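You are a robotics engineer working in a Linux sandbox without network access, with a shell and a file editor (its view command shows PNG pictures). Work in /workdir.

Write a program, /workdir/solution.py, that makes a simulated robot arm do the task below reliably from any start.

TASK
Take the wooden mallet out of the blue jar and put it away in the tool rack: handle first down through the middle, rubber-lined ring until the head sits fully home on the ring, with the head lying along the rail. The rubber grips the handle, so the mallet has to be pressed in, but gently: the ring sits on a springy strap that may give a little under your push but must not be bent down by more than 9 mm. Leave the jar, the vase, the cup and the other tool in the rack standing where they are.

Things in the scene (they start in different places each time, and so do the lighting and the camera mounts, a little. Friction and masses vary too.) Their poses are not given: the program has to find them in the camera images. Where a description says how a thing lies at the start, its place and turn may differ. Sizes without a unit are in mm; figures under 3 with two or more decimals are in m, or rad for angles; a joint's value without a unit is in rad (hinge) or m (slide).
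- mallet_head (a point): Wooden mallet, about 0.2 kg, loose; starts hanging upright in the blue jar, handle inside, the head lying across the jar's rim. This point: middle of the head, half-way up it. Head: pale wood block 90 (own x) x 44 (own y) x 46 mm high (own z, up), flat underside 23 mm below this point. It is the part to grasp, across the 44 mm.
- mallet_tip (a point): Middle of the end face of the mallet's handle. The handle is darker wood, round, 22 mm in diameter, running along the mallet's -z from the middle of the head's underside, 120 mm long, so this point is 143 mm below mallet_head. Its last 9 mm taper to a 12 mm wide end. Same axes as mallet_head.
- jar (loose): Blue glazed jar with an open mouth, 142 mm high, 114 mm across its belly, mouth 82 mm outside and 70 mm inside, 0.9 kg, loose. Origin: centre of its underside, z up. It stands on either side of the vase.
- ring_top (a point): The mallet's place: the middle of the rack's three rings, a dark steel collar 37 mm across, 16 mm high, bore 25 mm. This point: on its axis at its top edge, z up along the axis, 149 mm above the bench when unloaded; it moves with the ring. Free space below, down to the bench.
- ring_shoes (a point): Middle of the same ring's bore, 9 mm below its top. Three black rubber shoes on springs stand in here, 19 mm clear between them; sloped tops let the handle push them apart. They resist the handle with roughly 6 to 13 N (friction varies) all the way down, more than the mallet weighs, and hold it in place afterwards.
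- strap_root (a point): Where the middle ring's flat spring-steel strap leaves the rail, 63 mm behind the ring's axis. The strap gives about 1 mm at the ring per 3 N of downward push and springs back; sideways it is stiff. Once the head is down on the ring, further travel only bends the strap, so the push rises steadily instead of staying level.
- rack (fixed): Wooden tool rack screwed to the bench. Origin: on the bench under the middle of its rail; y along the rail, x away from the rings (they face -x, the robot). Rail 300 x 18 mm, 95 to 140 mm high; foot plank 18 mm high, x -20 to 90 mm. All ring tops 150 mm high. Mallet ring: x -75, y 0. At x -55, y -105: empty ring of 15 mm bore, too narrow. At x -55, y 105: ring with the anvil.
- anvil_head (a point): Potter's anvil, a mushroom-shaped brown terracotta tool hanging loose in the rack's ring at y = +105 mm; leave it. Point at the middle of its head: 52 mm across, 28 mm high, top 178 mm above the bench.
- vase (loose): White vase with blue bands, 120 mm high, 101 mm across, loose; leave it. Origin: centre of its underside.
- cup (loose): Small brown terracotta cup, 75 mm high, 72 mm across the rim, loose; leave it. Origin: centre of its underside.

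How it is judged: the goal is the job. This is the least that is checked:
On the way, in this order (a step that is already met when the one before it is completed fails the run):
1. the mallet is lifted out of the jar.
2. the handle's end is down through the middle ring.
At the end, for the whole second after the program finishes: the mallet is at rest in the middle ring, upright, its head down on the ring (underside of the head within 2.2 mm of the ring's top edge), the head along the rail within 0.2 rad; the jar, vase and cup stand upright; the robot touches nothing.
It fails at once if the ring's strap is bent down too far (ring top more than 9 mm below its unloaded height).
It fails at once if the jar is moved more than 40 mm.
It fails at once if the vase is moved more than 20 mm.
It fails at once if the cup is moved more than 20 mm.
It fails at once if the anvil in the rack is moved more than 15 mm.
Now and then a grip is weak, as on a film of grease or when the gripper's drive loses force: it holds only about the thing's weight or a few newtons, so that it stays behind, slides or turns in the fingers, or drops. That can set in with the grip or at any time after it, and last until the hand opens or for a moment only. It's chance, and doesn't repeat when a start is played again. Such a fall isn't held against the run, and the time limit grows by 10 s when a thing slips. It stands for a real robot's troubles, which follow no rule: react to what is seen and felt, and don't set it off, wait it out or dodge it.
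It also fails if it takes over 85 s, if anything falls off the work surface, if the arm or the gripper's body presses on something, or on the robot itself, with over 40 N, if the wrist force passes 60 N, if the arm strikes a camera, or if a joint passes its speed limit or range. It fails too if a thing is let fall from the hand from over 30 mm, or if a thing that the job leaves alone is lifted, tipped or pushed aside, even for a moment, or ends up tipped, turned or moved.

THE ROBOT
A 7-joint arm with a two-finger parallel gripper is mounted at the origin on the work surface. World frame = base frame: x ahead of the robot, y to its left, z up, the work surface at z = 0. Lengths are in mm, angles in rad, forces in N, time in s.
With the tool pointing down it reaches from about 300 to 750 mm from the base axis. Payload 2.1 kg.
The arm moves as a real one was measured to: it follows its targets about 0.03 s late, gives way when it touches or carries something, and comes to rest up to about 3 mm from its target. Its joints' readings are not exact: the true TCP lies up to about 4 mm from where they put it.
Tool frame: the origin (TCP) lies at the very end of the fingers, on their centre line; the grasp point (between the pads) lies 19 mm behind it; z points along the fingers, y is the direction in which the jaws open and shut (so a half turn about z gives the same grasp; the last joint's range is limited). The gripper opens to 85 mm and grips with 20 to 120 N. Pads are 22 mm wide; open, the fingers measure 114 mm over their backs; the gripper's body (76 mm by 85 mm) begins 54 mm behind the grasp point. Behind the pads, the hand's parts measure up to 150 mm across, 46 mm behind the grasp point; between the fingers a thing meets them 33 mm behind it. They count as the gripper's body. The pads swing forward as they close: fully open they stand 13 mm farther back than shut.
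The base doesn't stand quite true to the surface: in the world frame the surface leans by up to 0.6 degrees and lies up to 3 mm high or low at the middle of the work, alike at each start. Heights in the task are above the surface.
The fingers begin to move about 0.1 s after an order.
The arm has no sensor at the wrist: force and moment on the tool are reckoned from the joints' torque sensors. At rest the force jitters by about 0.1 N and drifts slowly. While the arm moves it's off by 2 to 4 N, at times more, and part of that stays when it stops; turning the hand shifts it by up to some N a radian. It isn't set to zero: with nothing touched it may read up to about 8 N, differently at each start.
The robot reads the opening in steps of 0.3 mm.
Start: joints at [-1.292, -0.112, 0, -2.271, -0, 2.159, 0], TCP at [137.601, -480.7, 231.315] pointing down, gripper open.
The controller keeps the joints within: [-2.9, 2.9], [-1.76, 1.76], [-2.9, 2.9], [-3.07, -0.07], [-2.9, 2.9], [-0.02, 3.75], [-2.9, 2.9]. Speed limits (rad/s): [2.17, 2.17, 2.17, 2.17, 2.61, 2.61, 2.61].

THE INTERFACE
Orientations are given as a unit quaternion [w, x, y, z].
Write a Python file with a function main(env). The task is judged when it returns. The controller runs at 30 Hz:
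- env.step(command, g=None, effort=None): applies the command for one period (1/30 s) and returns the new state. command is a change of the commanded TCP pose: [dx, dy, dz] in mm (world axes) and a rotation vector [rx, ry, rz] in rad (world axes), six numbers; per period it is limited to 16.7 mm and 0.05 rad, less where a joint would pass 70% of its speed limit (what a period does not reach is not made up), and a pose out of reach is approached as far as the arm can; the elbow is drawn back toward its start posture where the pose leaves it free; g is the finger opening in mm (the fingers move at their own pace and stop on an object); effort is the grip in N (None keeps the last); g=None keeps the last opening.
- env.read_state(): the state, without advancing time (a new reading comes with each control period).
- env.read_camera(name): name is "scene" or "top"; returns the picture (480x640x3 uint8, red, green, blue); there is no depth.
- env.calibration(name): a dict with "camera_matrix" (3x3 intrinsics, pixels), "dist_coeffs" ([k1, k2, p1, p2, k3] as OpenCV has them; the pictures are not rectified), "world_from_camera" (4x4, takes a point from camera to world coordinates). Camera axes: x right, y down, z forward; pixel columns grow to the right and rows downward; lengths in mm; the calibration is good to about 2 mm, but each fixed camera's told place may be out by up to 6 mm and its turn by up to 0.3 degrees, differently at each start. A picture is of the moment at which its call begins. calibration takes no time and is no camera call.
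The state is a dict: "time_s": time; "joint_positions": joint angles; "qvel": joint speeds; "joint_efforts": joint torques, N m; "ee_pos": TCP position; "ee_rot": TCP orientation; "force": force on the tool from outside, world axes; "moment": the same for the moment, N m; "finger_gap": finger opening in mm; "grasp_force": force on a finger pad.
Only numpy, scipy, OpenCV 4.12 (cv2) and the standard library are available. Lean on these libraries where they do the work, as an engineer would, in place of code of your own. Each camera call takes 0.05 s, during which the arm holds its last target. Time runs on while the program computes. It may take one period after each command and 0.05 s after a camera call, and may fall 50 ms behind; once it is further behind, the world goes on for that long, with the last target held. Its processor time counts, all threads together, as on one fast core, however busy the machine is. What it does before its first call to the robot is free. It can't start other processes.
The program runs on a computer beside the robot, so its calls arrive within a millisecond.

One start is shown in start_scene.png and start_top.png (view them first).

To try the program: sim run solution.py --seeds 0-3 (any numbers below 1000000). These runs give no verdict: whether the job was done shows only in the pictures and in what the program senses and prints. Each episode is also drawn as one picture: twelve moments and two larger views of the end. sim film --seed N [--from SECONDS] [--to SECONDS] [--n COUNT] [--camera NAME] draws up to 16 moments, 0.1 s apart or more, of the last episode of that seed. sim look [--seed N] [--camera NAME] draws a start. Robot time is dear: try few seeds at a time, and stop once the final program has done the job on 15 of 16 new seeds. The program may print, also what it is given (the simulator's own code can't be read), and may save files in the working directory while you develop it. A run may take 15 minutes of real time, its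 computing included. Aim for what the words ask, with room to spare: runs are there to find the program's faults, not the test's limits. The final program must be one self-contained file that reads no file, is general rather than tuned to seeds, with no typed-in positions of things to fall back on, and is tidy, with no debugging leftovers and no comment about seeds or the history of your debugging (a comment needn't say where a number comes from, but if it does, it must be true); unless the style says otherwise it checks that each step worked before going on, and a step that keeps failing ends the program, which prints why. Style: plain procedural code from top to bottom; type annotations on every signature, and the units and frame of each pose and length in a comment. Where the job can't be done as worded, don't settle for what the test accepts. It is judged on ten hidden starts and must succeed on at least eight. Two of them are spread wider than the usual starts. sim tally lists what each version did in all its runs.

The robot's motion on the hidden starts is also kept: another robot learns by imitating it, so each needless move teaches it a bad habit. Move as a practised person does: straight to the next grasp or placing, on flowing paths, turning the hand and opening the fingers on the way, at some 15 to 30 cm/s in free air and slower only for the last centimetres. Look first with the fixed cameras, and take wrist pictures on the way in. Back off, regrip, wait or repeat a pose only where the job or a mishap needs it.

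View /workdir/start_scene.png

View /workdir/start_top.png

```bash
cd /workdir; ls -la; sim --help; sim run --help; sim look --help; sim film --help; nproc; python3 -c "import cv2,scipy;print(cv2.__version__,scipy.__version__)"
```

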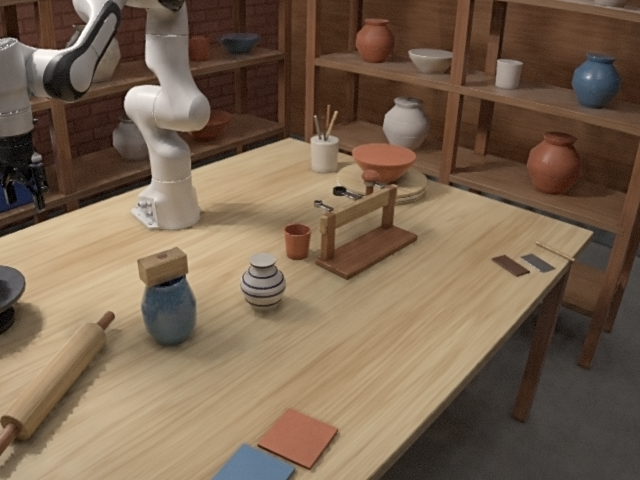

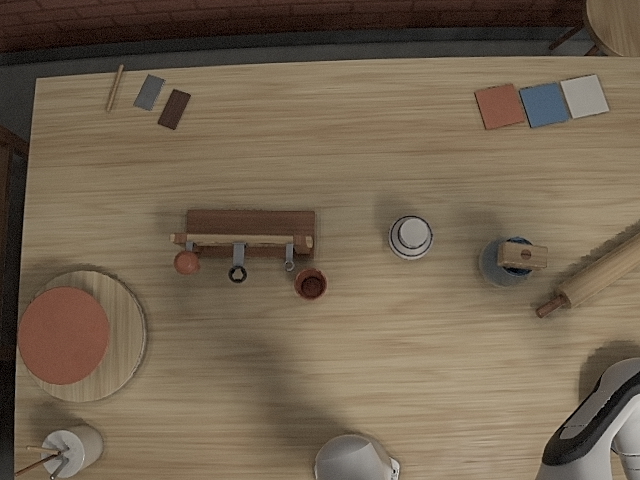

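```text
total 844
drwxr-xr-x  3 agent agent   4096 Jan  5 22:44 .
drwxr-xr-x 23 root  root    4096 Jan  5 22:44 ..
drwxr-xr-x  2 agent agent   4096 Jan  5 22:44 pics
-rw-r--r--  1 agent agent 422551 Jan  1  1970 start_scene.png
-rw-r--r--  1 agent agent 422314 Jan  1  1970 start_top.png
usage: sim [-h] {run,look,film,tally} ...

positional arguments:
  {run,look,film,tally}

options:
  -h, --help            show this help message and exit
usage: sim run [-h] [--seeds SEEDS] [--film] program

positional arguments:
  program

options:
  -h, --help     show this help message and exit
  --seeds SEEDS
  --film
usage: sim look [-h] [--seed SEED] [--camera CAMERA]

options:
  -h, --help       show this help message and exit
  --seed SEED
  --camera CAMERA
usage: sim film [-h] [--seed SEED] [--from START] [--to STOP] [--n N]
                [--camera CAMERA]

options:
  -h, --help       show this help message and exit
  --seed SEED
  --from START
  --to STOP
  --n N
  --camera CAMERA
4
4.12.0 1.16.1
```

```bash
cd /workdir; ls -la . pics; sim tally; for s in 1 2; do sim look --seed $s; done; ls pics
```

```text
.:
total 844
drwxr-xr-x  3 agent agent   4096 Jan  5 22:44 .
drwxr-xr-x 23 root  root    4096 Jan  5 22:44 ..
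drwxr-xr-x  2 agent agent   4096 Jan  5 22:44 pics
-rw-r--r--  1 agent agent 422551 Jan  1  1970 start_scene.png
-rw-r--r--  1 agent agent 422314 Jan  1  1970 start_top.png

pics:
total 8
drwxr-xr-x 2 agent agent 4096 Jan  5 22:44 .
drwxr-xr-x 3 agent agent 4096 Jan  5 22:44 ..
no runs yet
picture: /workdir/pics/look_1.png
picture: /workdir/pics/look_2.png
look_1.png
look_2.png
```

View /workdir/pics/look_1.png

```bash
cd /workdir; mkdir -p data; cat > grab.py <<'E'
import numpy as np, cv2, os, pickle
def main(env):
    n=len([f for f in os.listdir('data') if f.endswith('.pkl')])
    d={'state':env.read_state()}
    for c in ('scene','top'):
        d[c]=[env.read_camera(c) for _ in range(3)]; d['cal_'+c]=env.calibration(c)
    pickle.dump(d,open(f'data/s{n}.pkl','wb'))
    print(n)
    if n==0: print(d['state'],d['cal_scene'],d['cal_top'])
E
sim run grab.py --seeds 0-0; ls data pics
```

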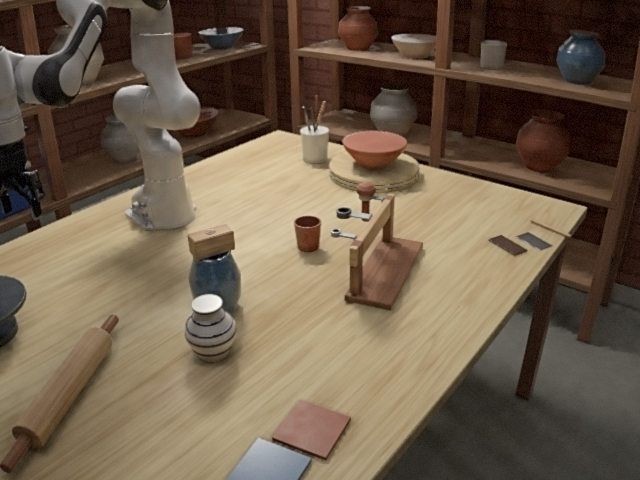

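```text
seed 0: ran (1.6 s)
  peaks (forces smoothed over 0.04 s; joint_speed as a share of its limit): {'wrist_N': 0.05, 'joint_speed': 0.0}
  printed:
    0
    {'time_s': 0.0, 'joint_positions': array([-1.29200199e+00, -1.12263690e-01,  2.10918471e-05, -2.27271662e+00,
           -4.22204460e-05,  2.15868589e+00,  3.82018692e-06]), 'qvel': array([-0.00372312, -0.00074236, -0.00310828, -0.00032501,  0.00169077,
            0.00587129,  0.00048689]), 'joint_efforts': array([-9.82314134e-01, -2.76021091e+01, -1.05627280e+00,  2.46921757e+01,
            3.88388393e-01,  3.24810778e+00,  9.80613235e-03]), 'ee_pos': array([ 137.35715681, -479.8424688 ,  230.73335883]), 'ee_rot': array([-5.16908282e-04,  7.98509475e-01, -6.01981593e-01, -7.16776651e-04]), 'force': array([ 1.40758738,  1.36912586, -2.20804486]), 'moment': array([ 0.2304828 , -0.13588259,  0.06164968]), 'grasp_force': 0.0, 'finger_gap': 85.514} {'camera_matrix': array([[582.9746135 ,   0.        , 315.16877919],
           [  0.        , 582.9746135 , 230.52874813],
           [  0.        ,   0.        ,   1.        ]]), 'dist_coeffs': array([-0.17371552,  0.        ,  0.        ,  0.        ,  0.        ]), 'world_from_camera': array([[ 7.72876428e-01,  2.87286794e-01, -5.65798837e-01,
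             1.28854009e+03],
           [ 6.34511030e-01, -3.39203246e-01,  6.94504795e-01,
            -9.40599913e+02],
           [ 7.60125401e-03, -8.95771989e-01, -4.44448833e-01,
             7.39393347e+02],
           [ 0.00000000e+00,  0.00000000e+00,  0.00000000e+00,
             1.00000000e+00]])} {'camera_matrix': array([[552.68270634,   0.        , 320.43120087],
           [  0.        , 552.68270634, 239.18378297],
           [  0.        ,   0.        ,   1.        ]]), 'dist_coeffs': array([-0.11817294,  0.        ,  0.        ,  0.        ,  0.        ]), 'world_from_camera': array([[ 1.09098343e-02, -9.84278225e-01,  1.76287695e-01,
             2.93953622e+02],
           [-9.99932225e-01, -1.00222470e-02,  5.92449357e-03,
             3.56007557e+01],
           [-4.06455119e-03, -1.76340382e-01, -9.84320857e-01,
             1.25349234e+03],
           [ 0.00000000e+00,  0.00000000e+00,  0.00000000e+00,
             1.00000000e+00]])}
1 run
data:
s0.pkl

pics:
look_1.png
look_2.png
```

```bash
cd /workdir; ls data; sim run grab.py --seeds 1-15 | grep -c ran; ls data; cat > mont.py <<'E'
import pickle,cv2,numpy as np
D=[pickle.load(open(f'data/s{i}.pkl','rb')) for i in range(16)]
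for c in ('top','scene'):
    ims=[d[c][0][(100 if c=='top' else 110):(380 if c=='top' else 390),(120 if c=='top' else 40):(600 if c=='top' else 520),::-1] for d in D]
    cv2.imwrite(f'pics/m_{c}.png',np.vstack([np.hstack(ims[i:i+4]) for i in range(0,16,4)]))
d=D[0]; print(np.std(d['top'][0].astype(float)-d['top'][1])/1.41)
for d in D: print(d['cal_top']['world_from_camera'][:3,3].round(),d['cal_scene']['world_from_camera'][:3,3].round(),d['cal_top']['camera_matrix'][0].round(1),d['cal_top']['dist_coeffs'][0].round(3),d['state']['ee_pos'].round(1))
E
python3 mont.py
```

View /workdir/pics/m_top.png

View /workdir/pics/m_scene.png

```text
s0.pkl
15
s0.pkl
s1.pkl
s2.pkl
s3.pkl
s4.pkl
Traceback (most recent call last):
  File "/workdir/mont.py", line 2, in <module>
    D=[pickle.load(open(f'data/s{i}.pkl','rb')) for i in range(16)]
                   ~~~~^^^^^^^^^^^^^^^^^^^^^^^
FileNotFoundError: [Errno 2] No such file or directory: 'data/s5.pkl'
```

```text
The path /workdir/pics/m_top.png does not exist. Please provide a valid path.
```

```text
The path /workdir/pics/m_scene.png does not exist. Please provide a valid path.
```

```bash
cd /workdir; rm data/s[1-4].pkl; cat > grab.py <<'E'
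import numpy as np, pickle
def main(env):
    d={'state':env.read_state()}
    for c in ('scene','top'):
        d[c]=[env.read_camera(c) for _ in range(3)]; d['cal_'+c]=env.calibration(c)
    n='k%d'%int(abs(d['cal_top']['world_from_camera'][0,3])*1e4)
    pickle.dump(d,open(f'data/{n}.pkl','wb'))
    print(n)
E
sim run grab.py --seeds 1-23 > g.log; python3 - <<'E'
import re,os
t=open('/workdir/g.log').read()
for s,k in re.findall(r'seed (\d+):.*?(k\d+)\n',t,re.S): os.rename(f'/workdir/data/{k}.pkl',f'/workdir/data/s{s}.pkl')
E
ls data; python3 mont.py
```

View /workdir/pics/m_top.png

View /workdir/pics/m_scene.png

```text
s0.pkl
s1.pkl
s10.pkl
s11.pkl
s12.pkl
s13.pkl
s14.pkl
s15.pkl
s16.pkl
s17.pkl
s18.pkl
s19.pkl
s2.pkl
s20.pkl
s21.pkl
s22.pkl
s23.pkl
s3.pkl
s4.pkl
s5.pkl
s6.pkl
s7.pkl
s8.pkl
s9.pkl
2.5530816399872203
[ 294.   36. 1253.] [1289. -941.  739.] [552.7   0.  320.4] -0.118 [ 137.4 -479.8  230.7]
[ 293.   56. 1235.] [1273. -920.  740.] [552.7   0.  320.4] -0.118 [ 137.4 -479.8  230.7]
[ 291.   28. 1237.] [1261. -914.  734.] [552.7   0.  320.4] -0.118 [ 137.4 -479.8  230.7]
[ 321.   23. 1268.] [1278. -914.  734.] [552.7   0.  320.4] -0.118 [ 137.4 -479.8  230.7]
[ 309.   28. 1258.] [1303. -925.  730.] [552.7   0.  320.4] -0.118 [ 137.4 -479.8  230.7]
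[ 297.   36. 1267.] [1301. -921.  736.] [552.7   0.  320.4] -0.118 [ 137.4 -479.8  230.7]
[ 289.   40. 1234.] [1291. -913.  744.] [552.7   0.  320.4] -0.118 [ 137.4 -479.8  230.7]
[ 280.   36. 1243.] [1262. -932.  716.] [552.7   0.  320.4] -0.118 [ 137.4 -479.8  230.7]
[ 294.   50. 1269.] [1288. -902.  733.] [552.7   0.  320.4] -0.118 [ 137.4 -479.8  230.7]
[ 308.   30. 1252.] [1260. -921.  743.] [552.7   0.  320.4] -0.118 [ 137.4 -479.8  230.7]
[ 290.   29. 1256.] [1299. -927.  717.] [552.7   0.  320.4] -0.118 [ 137.4 -479.8  230.7]
[ 307.   36. 1272.] [1270. -925.  749.] [552.7   0.  320.4] -0.118 [ 137.4 -479.8  230.7]
[ 302.   48. 1241.] [1299. -910.  720.] [552.7   0.  320.4] -0.118 [ 137.4 -479.8  230.7]
[ 317.   46. 1264.] [1261. -908.  717.] [552.7   0.  320.4] -0.118 [ 137.4 -479.8  230.7]
[ 323.   51. 1245.] [1263. -902.  753.] [552.7   0.  320.4] -0.118 [ 137.4 -479.8  230.7]
[ 323.   24. 1263.] [1270. -930.  710.] [552.7   0.  320.4] -0.118 [ 137.4 -479.8  230.7]
```

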